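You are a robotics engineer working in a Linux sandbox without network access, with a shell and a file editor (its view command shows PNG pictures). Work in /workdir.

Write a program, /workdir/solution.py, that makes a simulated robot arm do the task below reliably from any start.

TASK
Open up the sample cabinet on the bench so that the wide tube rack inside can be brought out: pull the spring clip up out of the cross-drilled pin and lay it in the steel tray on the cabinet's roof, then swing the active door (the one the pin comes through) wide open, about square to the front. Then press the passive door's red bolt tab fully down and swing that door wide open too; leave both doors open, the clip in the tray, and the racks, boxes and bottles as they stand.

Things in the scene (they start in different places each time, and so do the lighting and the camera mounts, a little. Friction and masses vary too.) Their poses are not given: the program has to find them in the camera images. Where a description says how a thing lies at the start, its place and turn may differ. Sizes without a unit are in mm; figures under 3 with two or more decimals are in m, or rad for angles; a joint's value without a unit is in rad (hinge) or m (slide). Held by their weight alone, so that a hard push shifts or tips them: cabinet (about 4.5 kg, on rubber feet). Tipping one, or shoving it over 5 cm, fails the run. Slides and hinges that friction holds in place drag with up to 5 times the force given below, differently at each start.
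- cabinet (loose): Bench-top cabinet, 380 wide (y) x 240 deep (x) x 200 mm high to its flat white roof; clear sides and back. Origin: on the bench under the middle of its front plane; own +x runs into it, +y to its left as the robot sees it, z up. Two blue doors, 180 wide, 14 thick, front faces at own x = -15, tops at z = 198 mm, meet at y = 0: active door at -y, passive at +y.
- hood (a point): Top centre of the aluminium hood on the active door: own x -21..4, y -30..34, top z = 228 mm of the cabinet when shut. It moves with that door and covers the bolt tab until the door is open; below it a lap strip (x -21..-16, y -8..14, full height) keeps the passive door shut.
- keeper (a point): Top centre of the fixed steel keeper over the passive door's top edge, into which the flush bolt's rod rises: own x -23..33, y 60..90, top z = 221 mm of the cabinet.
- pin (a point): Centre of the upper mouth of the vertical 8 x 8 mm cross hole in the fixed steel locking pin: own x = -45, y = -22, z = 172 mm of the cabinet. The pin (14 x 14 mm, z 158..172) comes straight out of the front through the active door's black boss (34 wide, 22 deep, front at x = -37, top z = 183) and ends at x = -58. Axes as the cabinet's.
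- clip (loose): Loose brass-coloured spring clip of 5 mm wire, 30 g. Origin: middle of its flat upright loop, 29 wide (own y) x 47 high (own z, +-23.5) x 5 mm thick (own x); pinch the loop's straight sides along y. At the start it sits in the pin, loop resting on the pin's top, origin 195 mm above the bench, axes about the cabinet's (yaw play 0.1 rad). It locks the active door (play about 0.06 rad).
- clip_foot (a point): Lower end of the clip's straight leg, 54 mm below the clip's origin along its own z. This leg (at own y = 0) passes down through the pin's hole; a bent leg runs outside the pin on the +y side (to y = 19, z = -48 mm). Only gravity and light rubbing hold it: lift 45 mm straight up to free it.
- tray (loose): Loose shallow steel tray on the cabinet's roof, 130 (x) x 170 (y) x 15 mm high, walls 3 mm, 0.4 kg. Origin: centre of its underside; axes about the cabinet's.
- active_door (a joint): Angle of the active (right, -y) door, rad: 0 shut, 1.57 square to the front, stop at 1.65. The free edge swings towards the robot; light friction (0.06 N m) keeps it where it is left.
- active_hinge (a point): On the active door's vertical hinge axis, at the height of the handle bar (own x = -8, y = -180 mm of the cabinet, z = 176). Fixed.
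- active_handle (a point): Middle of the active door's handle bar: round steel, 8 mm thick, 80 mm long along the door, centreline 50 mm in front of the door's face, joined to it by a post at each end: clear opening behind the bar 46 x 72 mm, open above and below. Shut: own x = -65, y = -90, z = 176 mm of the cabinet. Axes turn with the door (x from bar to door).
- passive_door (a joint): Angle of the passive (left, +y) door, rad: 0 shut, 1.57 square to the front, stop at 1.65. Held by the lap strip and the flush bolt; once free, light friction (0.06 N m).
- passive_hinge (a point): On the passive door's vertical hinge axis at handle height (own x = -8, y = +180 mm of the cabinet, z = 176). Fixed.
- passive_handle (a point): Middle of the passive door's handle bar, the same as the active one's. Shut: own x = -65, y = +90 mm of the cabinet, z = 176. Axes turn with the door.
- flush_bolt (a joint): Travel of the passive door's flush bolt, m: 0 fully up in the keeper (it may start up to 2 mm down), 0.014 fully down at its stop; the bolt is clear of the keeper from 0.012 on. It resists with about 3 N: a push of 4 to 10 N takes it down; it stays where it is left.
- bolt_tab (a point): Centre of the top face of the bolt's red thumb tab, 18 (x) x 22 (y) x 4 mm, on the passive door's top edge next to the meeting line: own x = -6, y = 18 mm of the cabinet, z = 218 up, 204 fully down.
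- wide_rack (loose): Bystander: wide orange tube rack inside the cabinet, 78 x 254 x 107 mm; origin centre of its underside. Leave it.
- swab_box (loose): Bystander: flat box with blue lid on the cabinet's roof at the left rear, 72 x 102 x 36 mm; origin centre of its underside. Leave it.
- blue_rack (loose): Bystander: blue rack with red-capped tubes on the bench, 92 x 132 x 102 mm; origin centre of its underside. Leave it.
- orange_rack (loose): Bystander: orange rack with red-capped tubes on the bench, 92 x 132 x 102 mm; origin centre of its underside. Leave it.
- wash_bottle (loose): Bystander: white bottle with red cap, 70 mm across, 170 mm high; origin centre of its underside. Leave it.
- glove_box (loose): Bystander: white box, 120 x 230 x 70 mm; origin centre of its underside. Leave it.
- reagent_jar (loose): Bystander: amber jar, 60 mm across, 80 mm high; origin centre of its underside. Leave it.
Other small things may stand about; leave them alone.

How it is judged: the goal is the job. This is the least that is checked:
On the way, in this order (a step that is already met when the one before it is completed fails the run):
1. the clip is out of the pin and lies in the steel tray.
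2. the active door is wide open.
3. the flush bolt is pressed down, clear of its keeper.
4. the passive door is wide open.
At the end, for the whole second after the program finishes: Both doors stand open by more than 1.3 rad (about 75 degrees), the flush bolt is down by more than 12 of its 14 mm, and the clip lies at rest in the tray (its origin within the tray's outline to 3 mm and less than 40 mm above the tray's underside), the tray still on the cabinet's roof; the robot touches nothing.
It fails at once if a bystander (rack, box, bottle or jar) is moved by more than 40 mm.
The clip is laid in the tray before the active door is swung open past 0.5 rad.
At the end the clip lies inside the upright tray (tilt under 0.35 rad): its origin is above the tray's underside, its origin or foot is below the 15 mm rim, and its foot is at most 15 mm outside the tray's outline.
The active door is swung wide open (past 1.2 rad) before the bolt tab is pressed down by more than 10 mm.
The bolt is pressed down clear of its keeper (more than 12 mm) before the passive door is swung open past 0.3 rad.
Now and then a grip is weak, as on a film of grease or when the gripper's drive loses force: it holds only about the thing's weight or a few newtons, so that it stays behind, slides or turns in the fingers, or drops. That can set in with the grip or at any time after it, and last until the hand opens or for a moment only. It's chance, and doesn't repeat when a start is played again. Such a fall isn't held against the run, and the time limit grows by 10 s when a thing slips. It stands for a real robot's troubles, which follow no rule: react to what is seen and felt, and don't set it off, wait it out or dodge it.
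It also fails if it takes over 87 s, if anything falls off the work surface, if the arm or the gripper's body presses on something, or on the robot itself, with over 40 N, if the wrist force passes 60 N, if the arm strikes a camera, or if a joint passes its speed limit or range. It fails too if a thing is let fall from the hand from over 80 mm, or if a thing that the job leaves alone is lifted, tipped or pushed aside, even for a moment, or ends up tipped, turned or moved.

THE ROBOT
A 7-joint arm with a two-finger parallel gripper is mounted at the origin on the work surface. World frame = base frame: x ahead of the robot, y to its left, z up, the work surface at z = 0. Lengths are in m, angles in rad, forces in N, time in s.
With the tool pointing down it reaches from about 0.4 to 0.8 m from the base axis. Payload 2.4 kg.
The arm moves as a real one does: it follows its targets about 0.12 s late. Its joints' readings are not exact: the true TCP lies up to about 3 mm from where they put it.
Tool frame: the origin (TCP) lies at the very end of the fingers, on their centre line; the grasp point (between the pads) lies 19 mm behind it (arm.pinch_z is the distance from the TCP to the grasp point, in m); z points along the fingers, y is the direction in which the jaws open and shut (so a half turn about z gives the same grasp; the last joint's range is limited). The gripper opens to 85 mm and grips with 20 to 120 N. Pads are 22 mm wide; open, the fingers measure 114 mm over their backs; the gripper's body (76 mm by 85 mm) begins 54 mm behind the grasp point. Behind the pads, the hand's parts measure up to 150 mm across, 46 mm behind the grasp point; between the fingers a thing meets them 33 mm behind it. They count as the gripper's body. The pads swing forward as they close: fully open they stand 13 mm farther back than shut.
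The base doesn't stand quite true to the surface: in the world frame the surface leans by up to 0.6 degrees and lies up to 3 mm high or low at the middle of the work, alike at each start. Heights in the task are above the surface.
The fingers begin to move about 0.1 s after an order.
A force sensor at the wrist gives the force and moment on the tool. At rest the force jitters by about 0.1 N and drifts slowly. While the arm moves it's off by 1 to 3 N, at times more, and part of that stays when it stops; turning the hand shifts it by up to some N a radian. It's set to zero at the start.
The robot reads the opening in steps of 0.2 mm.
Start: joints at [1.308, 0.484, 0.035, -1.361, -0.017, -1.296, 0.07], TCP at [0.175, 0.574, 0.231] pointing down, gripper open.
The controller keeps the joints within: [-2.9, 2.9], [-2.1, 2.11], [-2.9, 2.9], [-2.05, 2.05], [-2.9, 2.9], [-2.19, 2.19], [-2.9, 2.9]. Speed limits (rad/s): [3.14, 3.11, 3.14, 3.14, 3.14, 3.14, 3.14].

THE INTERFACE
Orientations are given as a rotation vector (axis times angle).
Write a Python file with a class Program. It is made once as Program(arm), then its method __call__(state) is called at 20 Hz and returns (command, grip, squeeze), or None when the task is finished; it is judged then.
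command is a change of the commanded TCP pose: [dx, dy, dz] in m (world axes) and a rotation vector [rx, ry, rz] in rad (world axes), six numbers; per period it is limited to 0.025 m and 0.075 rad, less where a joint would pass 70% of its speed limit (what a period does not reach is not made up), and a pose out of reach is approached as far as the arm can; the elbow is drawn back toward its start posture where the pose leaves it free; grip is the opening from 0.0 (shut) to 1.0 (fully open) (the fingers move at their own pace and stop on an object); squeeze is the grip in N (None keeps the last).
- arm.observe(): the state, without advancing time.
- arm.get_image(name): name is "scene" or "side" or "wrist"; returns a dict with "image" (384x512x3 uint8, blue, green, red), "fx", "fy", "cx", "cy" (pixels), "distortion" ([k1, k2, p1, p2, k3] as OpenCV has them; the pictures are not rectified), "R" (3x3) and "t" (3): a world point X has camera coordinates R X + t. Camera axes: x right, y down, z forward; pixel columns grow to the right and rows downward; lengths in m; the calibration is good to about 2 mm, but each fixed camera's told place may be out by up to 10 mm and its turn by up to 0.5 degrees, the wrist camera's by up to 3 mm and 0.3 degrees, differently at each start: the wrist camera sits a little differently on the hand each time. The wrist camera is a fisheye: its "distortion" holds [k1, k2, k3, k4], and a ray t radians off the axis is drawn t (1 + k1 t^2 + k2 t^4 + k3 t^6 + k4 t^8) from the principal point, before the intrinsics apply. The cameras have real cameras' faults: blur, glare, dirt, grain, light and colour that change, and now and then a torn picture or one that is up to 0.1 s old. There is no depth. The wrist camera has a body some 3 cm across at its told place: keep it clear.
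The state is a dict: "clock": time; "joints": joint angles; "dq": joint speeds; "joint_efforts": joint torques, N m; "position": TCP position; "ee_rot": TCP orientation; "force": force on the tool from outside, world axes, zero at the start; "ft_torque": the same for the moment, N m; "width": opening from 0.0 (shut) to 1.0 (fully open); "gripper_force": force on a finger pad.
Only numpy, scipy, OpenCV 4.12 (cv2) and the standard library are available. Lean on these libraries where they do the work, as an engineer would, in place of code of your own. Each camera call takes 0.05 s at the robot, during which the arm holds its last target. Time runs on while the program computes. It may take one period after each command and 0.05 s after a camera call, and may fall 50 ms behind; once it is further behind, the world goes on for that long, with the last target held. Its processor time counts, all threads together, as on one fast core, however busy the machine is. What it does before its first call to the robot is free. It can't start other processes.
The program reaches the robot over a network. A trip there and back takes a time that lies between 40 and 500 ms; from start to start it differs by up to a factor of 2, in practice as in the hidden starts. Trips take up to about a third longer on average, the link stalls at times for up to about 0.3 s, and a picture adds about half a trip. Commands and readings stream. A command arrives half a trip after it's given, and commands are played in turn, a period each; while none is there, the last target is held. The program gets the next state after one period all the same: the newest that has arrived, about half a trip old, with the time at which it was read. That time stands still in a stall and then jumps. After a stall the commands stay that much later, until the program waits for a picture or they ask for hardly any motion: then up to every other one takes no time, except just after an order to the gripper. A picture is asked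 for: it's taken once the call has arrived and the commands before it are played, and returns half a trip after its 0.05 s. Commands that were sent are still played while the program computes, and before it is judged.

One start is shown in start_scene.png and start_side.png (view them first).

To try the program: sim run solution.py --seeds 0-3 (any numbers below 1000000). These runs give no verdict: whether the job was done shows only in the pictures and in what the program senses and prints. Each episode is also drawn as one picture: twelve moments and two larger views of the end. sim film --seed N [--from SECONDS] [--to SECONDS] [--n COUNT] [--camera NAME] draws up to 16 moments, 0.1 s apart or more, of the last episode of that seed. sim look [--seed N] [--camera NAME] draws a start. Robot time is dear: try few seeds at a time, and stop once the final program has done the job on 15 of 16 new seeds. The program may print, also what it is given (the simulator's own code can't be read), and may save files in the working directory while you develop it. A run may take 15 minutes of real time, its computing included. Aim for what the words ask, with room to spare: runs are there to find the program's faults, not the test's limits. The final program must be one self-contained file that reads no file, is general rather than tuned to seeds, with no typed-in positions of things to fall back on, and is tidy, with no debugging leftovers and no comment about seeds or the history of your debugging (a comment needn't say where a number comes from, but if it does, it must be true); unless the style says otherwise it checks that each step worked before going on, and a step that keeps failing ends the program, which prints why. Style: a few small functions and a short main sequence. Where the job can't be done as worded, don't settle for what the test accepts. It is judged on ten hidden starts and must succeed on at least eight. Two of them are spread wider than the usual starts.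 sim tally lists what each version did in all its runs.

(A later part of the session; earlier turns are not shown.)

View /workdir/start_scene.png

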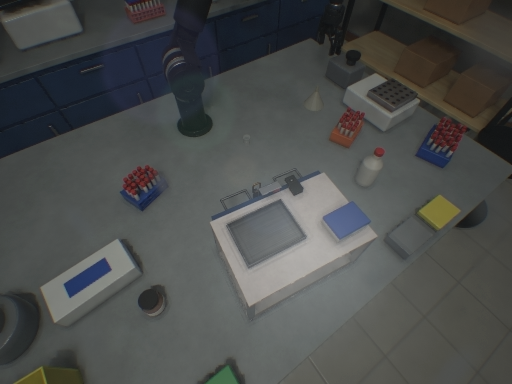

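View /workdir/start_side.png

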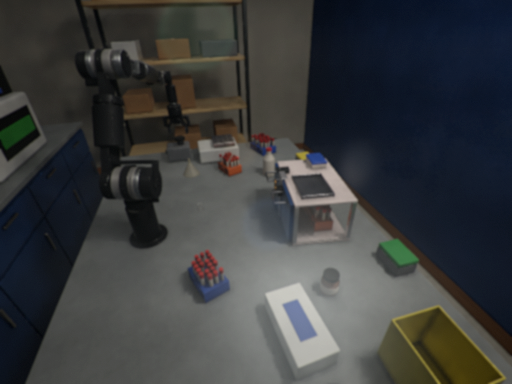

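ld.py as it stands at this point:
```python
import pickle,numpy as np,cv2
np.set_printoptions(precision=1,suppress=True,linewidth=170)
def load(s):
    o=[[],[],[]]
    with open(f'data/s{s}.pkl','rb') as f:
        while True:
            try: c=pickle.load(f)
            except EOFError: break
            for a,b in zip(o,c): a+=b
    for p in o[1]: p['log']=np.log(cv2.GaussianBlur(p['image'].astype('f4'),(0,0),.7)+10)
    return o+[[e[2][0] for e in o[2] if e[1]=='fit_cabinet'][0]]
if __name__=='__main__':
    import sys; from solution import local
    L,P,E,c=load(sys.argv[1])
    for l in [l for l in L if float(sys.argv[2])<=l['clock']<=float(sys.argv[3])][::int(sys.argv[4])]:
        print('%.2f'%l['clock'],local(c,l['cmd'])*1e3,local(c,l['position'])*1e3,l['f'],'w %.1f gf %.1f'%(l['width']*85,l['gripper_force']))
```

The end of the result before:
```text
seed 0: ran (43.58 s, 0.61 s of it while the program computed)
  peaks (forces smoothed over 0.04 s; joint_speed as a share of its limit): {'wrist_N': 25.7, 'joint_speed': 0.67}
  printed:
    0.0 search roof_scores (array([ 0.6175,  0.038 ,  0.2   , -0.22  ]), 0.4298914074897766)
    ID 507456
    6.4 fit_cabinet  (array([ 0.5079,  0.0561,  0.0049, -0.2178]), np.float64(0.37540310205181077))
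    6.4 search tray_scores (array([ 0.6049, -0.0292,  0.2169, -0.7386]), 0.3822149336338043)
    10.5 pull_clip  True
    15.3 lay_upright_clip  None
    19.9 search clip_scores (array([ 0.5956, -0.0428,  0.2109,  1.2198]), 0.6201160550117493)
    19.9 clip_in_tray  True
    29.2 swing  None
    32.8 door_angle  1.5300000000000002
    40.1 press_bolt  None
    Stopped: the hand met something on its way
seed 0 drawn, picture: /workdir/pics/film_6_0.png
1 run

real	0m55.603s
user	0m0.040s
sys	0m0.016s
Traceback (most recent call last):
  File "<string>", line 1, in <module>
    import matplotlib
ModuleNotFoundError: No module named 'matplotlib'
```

```bash
cd /workdir; python3 ld.py 0 7 30 4; python3 ld.py 0 34 41 2
```

View /workdir/pics/film_6_0.png

```text
7.03 [-92.9   3.1 262.6] [-99.    6.4 265.1] [-0.1  0.1  0. ] w 85.0 gf 0.0
7.23 [-59.3 -14.9 249.3] [-96.9   4.5 264.2] [-0.5  0.7  0.3] w 77.2 gf 0.0
7.43 [-46.  -22.  243.6] [-69.9  -8.4 253.6] [-0.4  0.6  0.4] w 49.8 gf 0.0
7.64 [-46.  -22.  235.1] [-47.4 -22.4 243.3] [ 0.9 -0.2 -0.9] w 49.0 gf 0.0
7.83 [-46.  -22.  218.8] [-45.  -21.9 240.1] [0.1 0.2 0.4] w 49.0 gf 0.0
8.03 [-46.  -22.  201.5] [-45.9 -21.6 224.8] [-0.7 -0.4  0.1] w 49.0 gf 0.0
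8.23 [-46.  -22.  190.5] [-46.1 -21.9 206.6] [-0.2  0.3  0.2] w 49.0 gf 0.0
8.43 [-46. -22. 189.] [-46.2 -22.1 193.1] [-0.4 -0.2  0.2] w 49.0 gf 0.0
8.63 [-46. -22. 189.] [-46.1 -21.9 189.1] [-0.1  0.1 -0.2] w 49.0 gf 0.0
8.84 [-46. -22. 189.] [-46.1 -21.5 188.5] [0. 0. 0.] w 48.4 gf 0.0
9.04 [-46. -22. 189.] [-46.  -21.8 188.7] [-0.2 -0.6  0.8] w 27.5 gf 30.0
9.23 [-46. -22. 189.] [-46.1 -22.  188.8] [-0.2 -0.1 -0.2] w 27.5 gf 29.9
9.44 [-46. -22. 189.] [-46. -22. 189.] [-0.2  0.  -0.2] w 28.1 gf 12.1
9.63 [-46.  -22.  190.2] [-46. -22. 189.] [-0.1 -0.1 -0.3] w 28.1 gf 12.0
9.82 [-46.  -22.  199.2] [-45.9 -22.  189.2] [-0.3 -0.  -0.3] w 28.1 gf 12.0
10.02 [-46.  -22.  213.4] [-47.  -22.4 193.6] [-0.7  0.1 -0.8] w 28.1 gf 12.0
10.23 [-46.  -22.  226.7] [-46.1 -22.  208.1] [-0.1  0.3 -0.5] w 28.1 gf 12.0
10.44 [-46.  -22.  233.7] [-45.9 -21.9 223. ] [-0.1  0.2 -0.6] w 28.1 gf 12.0
10.64 [-46.  -22.  245.9] [-45.8 -21.9 232.2] [-0.1 -0.1  0. ] w 28.1 gf 12.0
10.84 [-46.  -22.  282.8] [-46.8 -22.3 238.7] [-0.7 -0.5 -0.9] w 28.1 gf 12.0
11.03 [-46. -22. 303.] [-46.1 -22.  268.8] [ 0.1 -0.3 -0.8] w 28.1 gf 12.1
11.23 [-25.2 -27.3 301.7] [-45.1 -21.7 299.4] [-0.7  0.3  0.2] w 28.1 gf 12.1
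11.43 [ 26.2 -40.3 298.5] [-37.4 -24.7 303.5] [-1.3  0.4 -0.2] w 28.1 gf 12.1
11.62 [ 81.5 -54.3 295. ] [  3.4 -34.8 300.8] [-0.6  0.3 -0.1] w 28.1 gf 12.0
11.82 [111.7 -62.  293.1] [ 57.7 -48.8 296.7] [-0.4 -0.5 -0. ] w 28.1 gf 12.0
12.03 [113.1 -62.4 292.5] [104.  -60.5 292.2] [ 0.7 -0.4 -0.5] w 28.1 gf 12.0
12.22 [113.  -62.9 290.6] [113.  -62.9 291.6] [-0.3 -0.  -0.4] w 28.1 gf 12.0
12.43 [112.8 -63.8 287.3] [113.2 -62.3 291.6] [-0.1  0.5 -0.5] w 28.1 gf 12.1
12.64 [112.6 -64.8 283. ] [112.7 -62.7 288.9] [ 0.2  0.5 -0.3] w 28.1 gf 12.1
12.83 [112.3 -66.1 278.1] [112.  -63.3 285.4] [-0.4  0.4  0. ] w 28.1 gf 12.0
13.04 [112.1 -67.3 273.1] [111.  -64.4 280.6] [ 0.2 -0.2  0.2] w 28.1 gf 12.0
13.24 [111.8 -68.5 268.6] [111.1 -66.4 276.6] [-0.2  0.8  0.3] w 28.1 gf 12.0
13.43 [111.6 -69.4 265. ] [111.2 -68.2 271.8] [ 0.3  0.4 -0.4] w 28.1 gf 12.0
13.64 [111.5 -70.  262.7] [110.3 -69.4 265.9] [ 0.3  0.4 -0.6] w 28.1 gf 12.0
13.84 [111.5 -70.2 261.9] [110.6 -70.2 263. ] [0.2 0.4 0.4] w 28.1 gf 12.0
14.03 [111.5 -70.2 261.9] [110.7 -70.4 261.7] [-0.2  0.7  0.4] w 28.1 gf 12.0
14.23 [111.5 -70.2 261.7] [111.1 -69.9 262.3] [0.1 0.8 0.2] w 28.1 gf 12.0
14.43 [111.5 -70.2 257.5] [111.3 -69.5 262.6] [0.1 0.6 0.1] w 28.1 gf 12.0
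14.62 [111.5 -70.2 249.3] [112.2 -70.  261.1] [ 0.2  0.6 -0. ] w 28.1 gf 12.0
14.82 [111.5 -70.2 240.1] [111.8 -70.1 253.5] [0.2 0.6 0.3] w 28.1 gf 12.0
15.04 [111.5 -70.2 233.6] [111.5 -70.2 242.9] [-0.   0.8  0.1] w 28.1 gf 12.0
15.23 [111.5 -70.2 231.9] [111.5 -70.1 235.5] [0.1 0.7 0.2] w 28.1 gf 12.0
15.43 [111.5 -70.2 231.9] [111.5 -70.1 232.1] [0.2 0.4 0. ] w 28.1 gf 12.0
15.64 [111.5 -70.2 231.9] [111.5 -70.1 232. ] [0.2 0.5 0.1] w 34.0 gf 0.0
15.84 [111.5 -70.2 231.9] [111.5 -70.1 231.8] [0.2 0.6 0.3] w 49.0 gf 0.0
16.03 [111.5 -70.2 233.5] [111.5 -70.1 231.7] [0.1 0.6 0.4] w 49.0 gf 0.0
16.23 [111.5 -70.2 261.9] [111.5 -70.1 231.7] [0.2 0.6 0.4] w 49.0 gf 0.0
16.40 [111.5 -70.2 283. ] [110.3 -69.9 242.9] [-0.3  0.2 -0.8] w 49.0 gf 0.0
16.63 [108.6 -68.9 284. ] [112.1 -70.1 279.7] [0.  0.7 1. ] w 49.0 gf 0.0
16.83 [100.3 -65.1 286.7] [111.  -69.8 283.9] [0.4 0.5 0.1] w 49.0 gf 0.0
17.03 [ 87.4 -59.3 291. ] [104.5 -67.5 284.9] [0.6 0.3 0.3] w 49.0 gf 0.0
17.22 [ 71.2 -52.1 296.4] [ 94.3 -62.9 288.2] [-0.   0.7  0.1] w 49.0 gf 0.0
17.43 [ 53.5 -44.1 302.2] [ 77.8 -55.6 293.6] [ 0.3  0.3 -0.2] w 49.0 gf 0.0
17.63 [ 36.  -36.2 308.1] [ 60.  -47.6 299.8] [-0.1  0.7 -0.4] w 49.0 gf 0.0
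17.82 [ 20.5 -29.2 313.2] [ 43.2 -41.4 304.1] [-0.  -0.4  0.3] w 49.0 gf 0.0
18.03 [  8.6 -23.9 317.1] [ 25.7 -32.8 311.6] [-0.5  0.8 -0. ] w 49.0 gf 0.0
18.24 [  1.6 -20.7 319.5] [ 12.4 -26.5 316.1] [-0.6 -0.8 -0.4] w 49.0 gf 0.0
18.44 [ -0. -20. 320.] [  3.7 -21.1 318.8] [0.2 0.4 0.6] w 49.0 gf 0.0
18.63 [ -0. -20. 320.] [  0.4 -19.8 319.9] [-0.1  0.2  0.2] w 49.0 gf 0.0
18.82 [ -0. -20. 320.] [  0.3 -20.8 320.1] [-0.1  0.1  0. ] w 49.0 gf 0.0
19.03 [ -0. -20. 320.] [  0.4 -20.6 320. ] [-0.  -0.2 -0.2] w 49.0 gf 0.0
19.23 [ -0. -20. 320.] [  0.4 -20.3 319.9] [-0.1 -0.  -0.1] w 49.0 gf 0.0
19.44 [ -0. -20. 320.] [  0.4 -20.2 319.8] [-0.  -0.  -0.1] w 49.0 gf 0.0
19.62 [ -0. -20. 320.] [  0.4 -20.2 319.8] [ 0.  -0.1 -0. ] w 49.0 gf 0.0
19.84 [ -0. -20. 320.] [  0.4 -20.2 319.8] [ 0.1  0.  -0. ] w 49.0 gf 0.0
20.46 [ -4.7 -28.9 312.2] [  0.4 -20.1 319.8] [-0.  -0.1 -0. ] w 49.0 gf 0.0
20.66 [-32.2 -76.3 271.2] [ -0.2 -22.1 317.5] [0.4 0.2 0.7] w 43.2 gf 0.0
20.86 [-43. -95. 255.] [-21.8 -58.3 284.9] [-0.4  0.1  0.5] w 13.3 gf 0.0
21.05 [-43. -95. 255.] [-42.7 -92.4 257.2] [-1.7 -0.8 -1.2] w 0.0 gf 0.0
21.25 [-43.  -95.  254.8] [-42.2 -94.5 255.7] [-0.1 -0.   0.2] w 0.0 gf 0.0
21.45 [-43. -95. 249.] [-42.4 -94.8 255.7] [-0.2  0.2  0.3] w 0.0 gf 0.0
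21.67 [-43.  -95.  236.7] [-42.7 -94.9 251.6] [-0.1  0.3  0.1] w 0.0 gf 0.0
21.86 [-43.  -95.  219.8] [-42.9 -94.9 241. ] [0.2 0.3 0.2] w 0.0 gf 0.0
22.06 [-43.  -95.  201.2] [-43.  -95.  225.2] [-0.   0.3  0.1] w 0.0 gf 0.0
22.15 [-43.  -95.  184.3] [-43. -95. 217.] [-0.   0.1 -0.3] w 0.0 gf 0.0
22.46 [-43. -95. 172.] [-43.5 -95.1 196.4] [-0.4  0.4 -0.7] w 0.0 gf 0.0
22.66 [-43.  -95.  166.2] [-42.6 -94.9 186.6] [-0.8 -0.2  0.6] w 0.0 gf 0.0
22.85 [-43. -95. 166.] [-43.2 -95.1 173.4] [ 0.2  0.5 -0.2] w 0.0 gf 0.0
23.05 [-43. -95. 166.] [-43.1 -95.  166.8] [-0.4  0.1  0.1] w 0.0 gf 0.0
23.26 [-43.5 -95.2 166. ] [-43.1 -95.  166.1] [-0.1 -0.   0.1] w 0.0 gf 0.0
23.46 [-45.5 -96.1 166. ] [-43.4 -95.1 165.8] [-0.1 -0.   0.1] w 0.0 gf 0.0
23.66 [-49.  -97.7 166. ] [-43.6 -95.2 165.8] [-0.  -0.1  0. ] w 0.0 gf 0.0
23.87 [ -53.9 -100.4  166. ] [-45.1 -95.9 165.5] [ 0.3  0.  -0. ] w 0.0 gf 0.0
24.06 [ -59.9 -104.1  166. ] [-48.  -97.1 165.9] [ 1.5  0.8 -1.5] w 0.0 gf 1.1
24.06 [ -66.5 -109.1  166. ] [-48.  -97.1 165.9] [ 2.2 -0.1 -2.3] w 0.0 gf 1.1
24.46 [ -73.5 -115.5  166. ] [ -57.8 -102.7  166.2] [ 3.4 -3.7 -2.4] w -0.0 gf 2.0
24.67 [ -80.3 -123.2  166. ] [ -63.4 -107.   166.2] [ 4.5 -3.3 -2.2] w 0.0 gf 2.4
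24.86 [ -86.6 -132.3  166. ] [ -69.7 -112.5  166.3] [ 5.1 -3.7 -3.3] w 0.0 gf 2.7
25.07 [ -91.8 -142.3  166. ] [ -76.5 -120.   166.4] [ 6.  -4.2 -3.3] w 0.0 gf 2.9
25.25 [ -95.9 -153.   166. ] [ -82.2 -127.8  166.5] [ 7.1 -3.3 -3.6] w 0.0 gf 2.5
25.47 [ -98.5 -164.   166. ] [ -87.9 -138.   166.6] [ 6.1 -0.9 -3.5] w 0.0 gf 2.6
25.67 [ -99.8 -174.7  166. ] [ -92.4 -148.4  166.7] [ 7.4 -1.4 -4.3] w 0.0 gf 3.1
25.86 [ -99.8 -184.9  166. ] [ -95.3 -158.6  166.7] [ 8.  -0.7 -3.6] w 0.0 gf 3.3
26.06 [ -98.8 -194.   166. ] [ -96.9 -169.2  166.7] [ 8.7  0.1 -2.5] w 0.0 gf 3.4
26.27 [ -97.3 -201.9  166. ] [ -97.2 -179.6  166.7] [ 9.6  0.8 -3.2] w 0.0 gf 4.0
26.46 [ -95.5 -208.3  166. ] [ -96.7 -188.3  166.9] [11.3  1.7 -2.6] w 0.0 gf 4.0
26.67 [ -93.7 -213.1  166. ] [ -95.2 -196.6  166.8] [10.9  3.3 -1.9] w 0.0 gf 4.1
26.86 [ -92.4 -216.4  166. ] [ -93.5 -202.9  166.9] [11.   3.9 -2. ] w 0.0 gf 4.2
26.92 [ -91.7 -218.   166. ] [ -92.9 -204.6  166.9] [11.6  4.7 -2.5] w 0.0 gf 4.2
27.27 [ -91.6 -218.2  166. ] [ -91.  -212.3  166.9] [8.4 4.4 0.8] w 0.0 gf 3.5
27.46 [ -91.6 -218.2  166. ] [ -90.1 -214.3  166.9] [9.2 4.9 0.6] w 0.0 gf 3.5
27.66 [ -91.6 -218.2  166. ] [ -89.7 -215.   166.9] [8.8 5.  0.6] w 0.0 gf 3.5
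27.86 [ -91.6 -218.2  166. ] [ -89.6 -215.3  167. ] [9.5 5.3 0.3] w 0.0 gf 3.7
28.06 [ -91.6 -218.2  166. ] [ -89.6 -215.4  167. ] [9.8 5.3 0.1] w 0.0 gf 3.9
28.24 [ -91.6 -218.2  166. ] [ -89.7 -215.7  166.9] [8.8 5.1 1.1] w 0.0 gf 3.5
28.42 [ -91.6 -218.2  166. ] [ -89.6 -215.8  166.9] [8.8 5.1 1. ] w 0.0 gf 3.5
28.42 [ -91.6 -218.2  166. ] [ -89.6 -215.8  166.9] [8.7 5.2 1.1] w 0.0 gf 3.5
28.85 [ -90.6 -215.2  166.7] [ -89.6 -215.9  167. ] [9.3 5.3 0.8] w 0.0 gf 3.7
29.05 [ -93.2 -213.5  166.1] [ -89.7 -216.1  166.9] [7.8 4.3 1.7] w 0.0 gf 3.0
29.24 [ -93.7 -213.2  170.4] [ -93.7 -215.6  166.1] [2.9 1.7 1.6] w 0.0 gf 1.3
29.45 [ -93.7 -213.2  200.6] [ -96.2 -215.4  165.3] [2.1 1.5 0.9] w 0.0 gf 1.0
29.66 [ -93.7 -213.2  238.2] [ -97.4 -216.1  181.7] [-0.7  1.  -1.6] w 0.0 gf 0.0
29.86 [ -93.7 -213.2  255. ] [ -96.4 -216.6  219. ] [-0.1  1.  -0.1] w 0.0 gf 0.0
34.02 [ -6.   18.  230.2] [ -5.8  18.3 250.5] [-0.5 -0.   0.6] w 0.0 gf 0.0
34.12 [ -6.   18.  225.6] [ -5.9  18.5 244. ] [ 0.3 -0.3  0.8] w 0.0 gf 0.0
34.23 [ -6.  18. 225.] [ -6.2  18.1 235.3] [-0.2 -0.2  0.5] w 0.0 gf 0.0
34.32 [ -6.  18. 225.] [ -6.3  17.6 228.8] [-0.  -0.3 -0.2] w 0.0 gf 0.0
34.42 [ -6.  18. 225.] [ -6.2  17.5 225.5] [ 0.1 -0.3 -0.1] w 0.0 gf 0.0
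34.51 [ -6.  18. 225.] [ -6.   17.8 225.2] [ 0.  -0.1  0. ] w 0.0 gf 0.0
34.62 [ -6.  18. 225.] [ -6.   17.9 225.2] [-0.1 -0.1  0.3] w 0.0 gf 0.0
34.72 [ -6.   18.  224.5] [ -6.1  17.9 225.2] [ 0.1 -0.   0.3] w 0.0 gf 0.0
34.83 [ -6.   18.  223.5] [ -6.2  17.9 225. ] [0.  0.  0.2] w 0.0 gf 0.0
34.92 [ -6.   18.  222.5] [ -6.2  17.9 224.8] [-0.1  0.1  0.4] w 0.0 gf 0.0
35.02 [ -6.   18.  221.5] [ -5.7  18.1 224.4] [-0.  -0.2  0.1] w 0.0 gf 0.0
35.11 [ -6.   18.  220.5] [ -5.6  18.2 223.7] [ 0.1 -0.   0.1] w 0.0 gf 0.0
35.23 [ -6.   18.  219.5] [ -5.8  18.1 222.3] [-0.  -0.2  0.1] w 0.0 gf 0.0
35.32 [ -6.   18.  218.5] [ -5.9  18.1 221.3] [-0.1 -0.3  0.3] w 0.0 gf 0.0
35.42 [ -6.   18.  217.5] [ -5.9  18.  220.2] [0.  0.  0.3] w 0.0 gf 0.0
35.52 [ -6.   18.  216.5] [ -6.   18.  219.2] [-0.3 -0.2  0.2] w 0.0 gf 0.0
35.62 [ -6.   18.  215.5] [ -6.   18.  218.2] [ 0.  -0.3  0.1] w 0.0 gf 0.0
35.70 [ -6.   18.  214.5] [ -6.   18.  217.4] [ 0.1 -0.1  0.1] w 0.0 gf 0.0
35.80 [ -6.   18.  213.5] [ -6.   18.  216.4] [-0.1 -0.1  0. ] w 0.0 gf 0.0
35.92 [ -6.   18.  212.5] [ -6.   18.  215.2] [-0.4 -0.1  0.1] w 0.0 gf 0.0
36.02 [ -6.   18.  211.5] [ -5.9  17.9 214.9] [-1.3 -0.2  6.8] w 0.0 gf 4.1
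36.12 [ -6.   18.  210.5] [ -5.9  17.9 214.7] [-2.8 -0.  10.4] w 0.0 gf 5.7
36.22 [ -6.   18.  209.8] [ -5.9  17.9 213.8] [-3.7 -0.1 11.8] w 0.0 gf 5.7
36.32 [ -6.   18.  209.5] [ -5.9  17.9 212.8] [-3.5  0.  11.7] w 0.0 gf 5.7
36.42 [ -6.   18.  209.2] [ -5.9  17.9 211.9] [-3.5 -0.1 11.5] w 0.0 gf 5.7
36.52 [ -6.   18.  208.9] [ -5.9  17.9 211.3] [-3.3  0.1 11.5] w 0.0 gf 5.7
36.62 [ -6.   18.  208.6] [ -5.9  17.9 211. ] [-3.3  0.1 11.5] w 0.0 gf 5.7
36.72 [ -6.   18.  208.3] [ -5.9  17.9 210.7] [-3.5  0.1 11.4] w 0.0 gf 5.7
36.83 [ -6.  18. 208.] [ -5.9  17.9 210.4] [-3.6  0.1 11.5] w 0.0 gf 5.7
36.92 [ -6.   18.  207.7] [ -5.9  17.9 210.1] [-3.6  0.  11.5] w 0.0 gf 5.7
37.02 [ -6.   18.  207.4] [ -5.9  17.9 209.8] [-3.4  0.2 11.6] w 0.0 gf 5.7
37.12 [ -6.   18.  207.1] [ -5.9  17.9 209.5] [-3.4  0.  11.6] w 0.0 gf 5.7
37.23 [ -6.   18.  206.8] [ -5.9  17.9 209.2] [-3.4  0.1 11.6] w 0.0 gf 5.7
37.33 [ -6.   18.  206.5] [ -5.9  17.9 208.9] [-3.3 -0.  11.7] w 0.0 gf 5.7
37.42 [ -6.   18.  206.2] [ -5.9  17.9 208.6] [-3.2 -0.1 11.7] w 0.0 gf 5.7
37.51 [ -6.   18.  205.9] [ -5.9  17.9 208.3] [-3.4  0.  11.5] w 0.0 gf 5.7
37.61 [ -6.   18.  205.6] [ -5.9  17.9 208. ] [-3.3 -0.2 11.4] w 0.0 gf 5.7
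37.72 [ -6.   18.  205.3] [ -5.9  17.9 207.7] [-3.4 -0.2 11.7] w 0.0 gf 5.7
37.83 [ -6.  18. 205.] [ -5.9  17.9 207.4] [-3.5 -0.2 11.6] w 0.0 gf 5.7
37.90 [ -6.   18.  204.7] [ -5.9  17.9 207.2] [-3.4 -0.1 11.7] w 0.0 gf 5.7
38.02 [ -6.   18.  204.4] [ -5.9  17.9 206.8] [-3.5 -0.1 11.6] w 0.0 gf 5.7
38.12 [ -6.   18.  204.1] [ -5.9  17.9 206.5] [-3.5  0.1 11.6] w 0.0 gf 5.7
38.21 [ -6.   18.  203.8] [ -5.9  17.9 206.2] [-3.5 -0.1 11.6] w 0.0 gf 5.7
38.32 [ -6.   18.  203.5] [ -5.9  17.9 205.9] [-3.3 -0.1 11.5] w 0.0 gf 5.7
38.42 [ -6.   18.  203.2] [ -5.9  17.9 205.6] [-3.2 -0.2 11.6] w 0.0 gf 5.7
38.52 [ -6.   18.  202.9] [ -5.9  17.9 205.3] [-3.3 -0.1 11.6] w 0.0 gf 5.7
38.60 [ -6.   18.  202.6] [ -5.9  17.9 205.1] [-3.3 -0.  11.6] w 0.0 gf 5.7
38.72 [ -6.   18.  202.3] [ -5.9  17.9 204.7] [-3.3  0.1 11.4] w 0.0 gf 5.7
38.83 [ -6.  18. 202.] [ -5.9  17.9 204.4] [-3.2 -0.  11.5] w 0.0 gf 5.7
38.92 [ -6.   18.  201.7] [ -5.9  17.9 204.1] [-3.4  0.  11.5] w 0.0 gf 5.7
39.00 [ -6.   18.  201.4] [ -5.9  17.9 203.9] [-3.3  0.1 11.4] w 0.0 gf 5.7
39.12 [ -6.   18.  201.1] [ -5.9  17.9 203.5] [-3.3  0.1 11.5] w 0.0 gf 5.7
39.23 [ -6.   18.  200.8] [ -5.9  17.9 203.2] [-3.5  0.3 11.5] w 0.0 gf 5.7
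39.33 [ -6.   18.  200.5] [ -5.9  17.9 202.9] [-3.4  0.2 11.4] w 0.0 gf 5.7
39.42 [ -6.   18.  200.2] [ -5.9  17.9 202.6] [-3.5  0.2 11.5] w 0.0 gf 5.7
39.52 [ -6.   18.  199.9] [ -5.9  17.9 202.3] [-3.5  0.3 11.6] w 0.0 gf 5.7
39.62 [ -6.   18.  199.6] [ -5.9  17.9 202. ] [-3.4  0.2 11.5] w 0.0 gf 6.0
39.72 [ -6.   18.  199.3] [ -5.9  17.9 201.9] [-3.8  0.2 13.7] w 0.0 gf 6.9
39.82 [ -6.  18. 199.] [ -5.9  17.9 201.9] [-4.5  0.2 14.5] w 0.0 gf 7.9
39.92 [ -6.   18.  198.7] [ -5.9  17.8 201.8] [-5.   0.4 17. ] w 0.0 gf 8.7
40.02 [ -6.   18.  198.4] [ -5.8  17.8 201.8] [-5.4  0.4 18.4] w 0.0 gf 9.5
40.12 [ -6.   18.  198.1] [ -5.8  17.8 201.7] [-5.9  0.4 19.7] w 0.0 gf 10.2
40.22 [ -9.6  26.6 203.6] [ -5.8  17.8 201.7] [-6.3  0.5 21.5] w 0.0 gf 11.4
40.33 [-19.1  49.1 217.8] [ -5.8  17.8 201.6] [-7.2  0.4 23.8] w 0.0 gf 12.1
40.42 [-30.9  76.9 235.4] [ -6.2  18.3 201.9] [-6.9 -1.5 24.6] w 0.0 gf 8.3
40.52 [-29.4  72.8 233.2] [-13.6  31.2 206.3] [ 1.  -1.7 -0.8] w 0.0 gf 0.0
40.61 [ -8.9  22.9 202.9] [-22.   51.6 217.9] [ 0.1 -0.6 -0.7] w 0.0 gf 0.0
40.73 [ -8.9  22.9 202.9] [-30.5  79.  234.5] [-0.2 -0.1  0.5] w 0.0 gf 0.0
40.82 [ -8.9  22.9 202.9] [-23.4  65.2 226.8] [-0.5  4.2  2.1] w 0.0 gf 0.0
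40.92 [ -8.9  22.9 202.9] [-17.1  39.5 212.8] [ 0.3 -2.8 -0.8] w 0.0 gf 0.0
```

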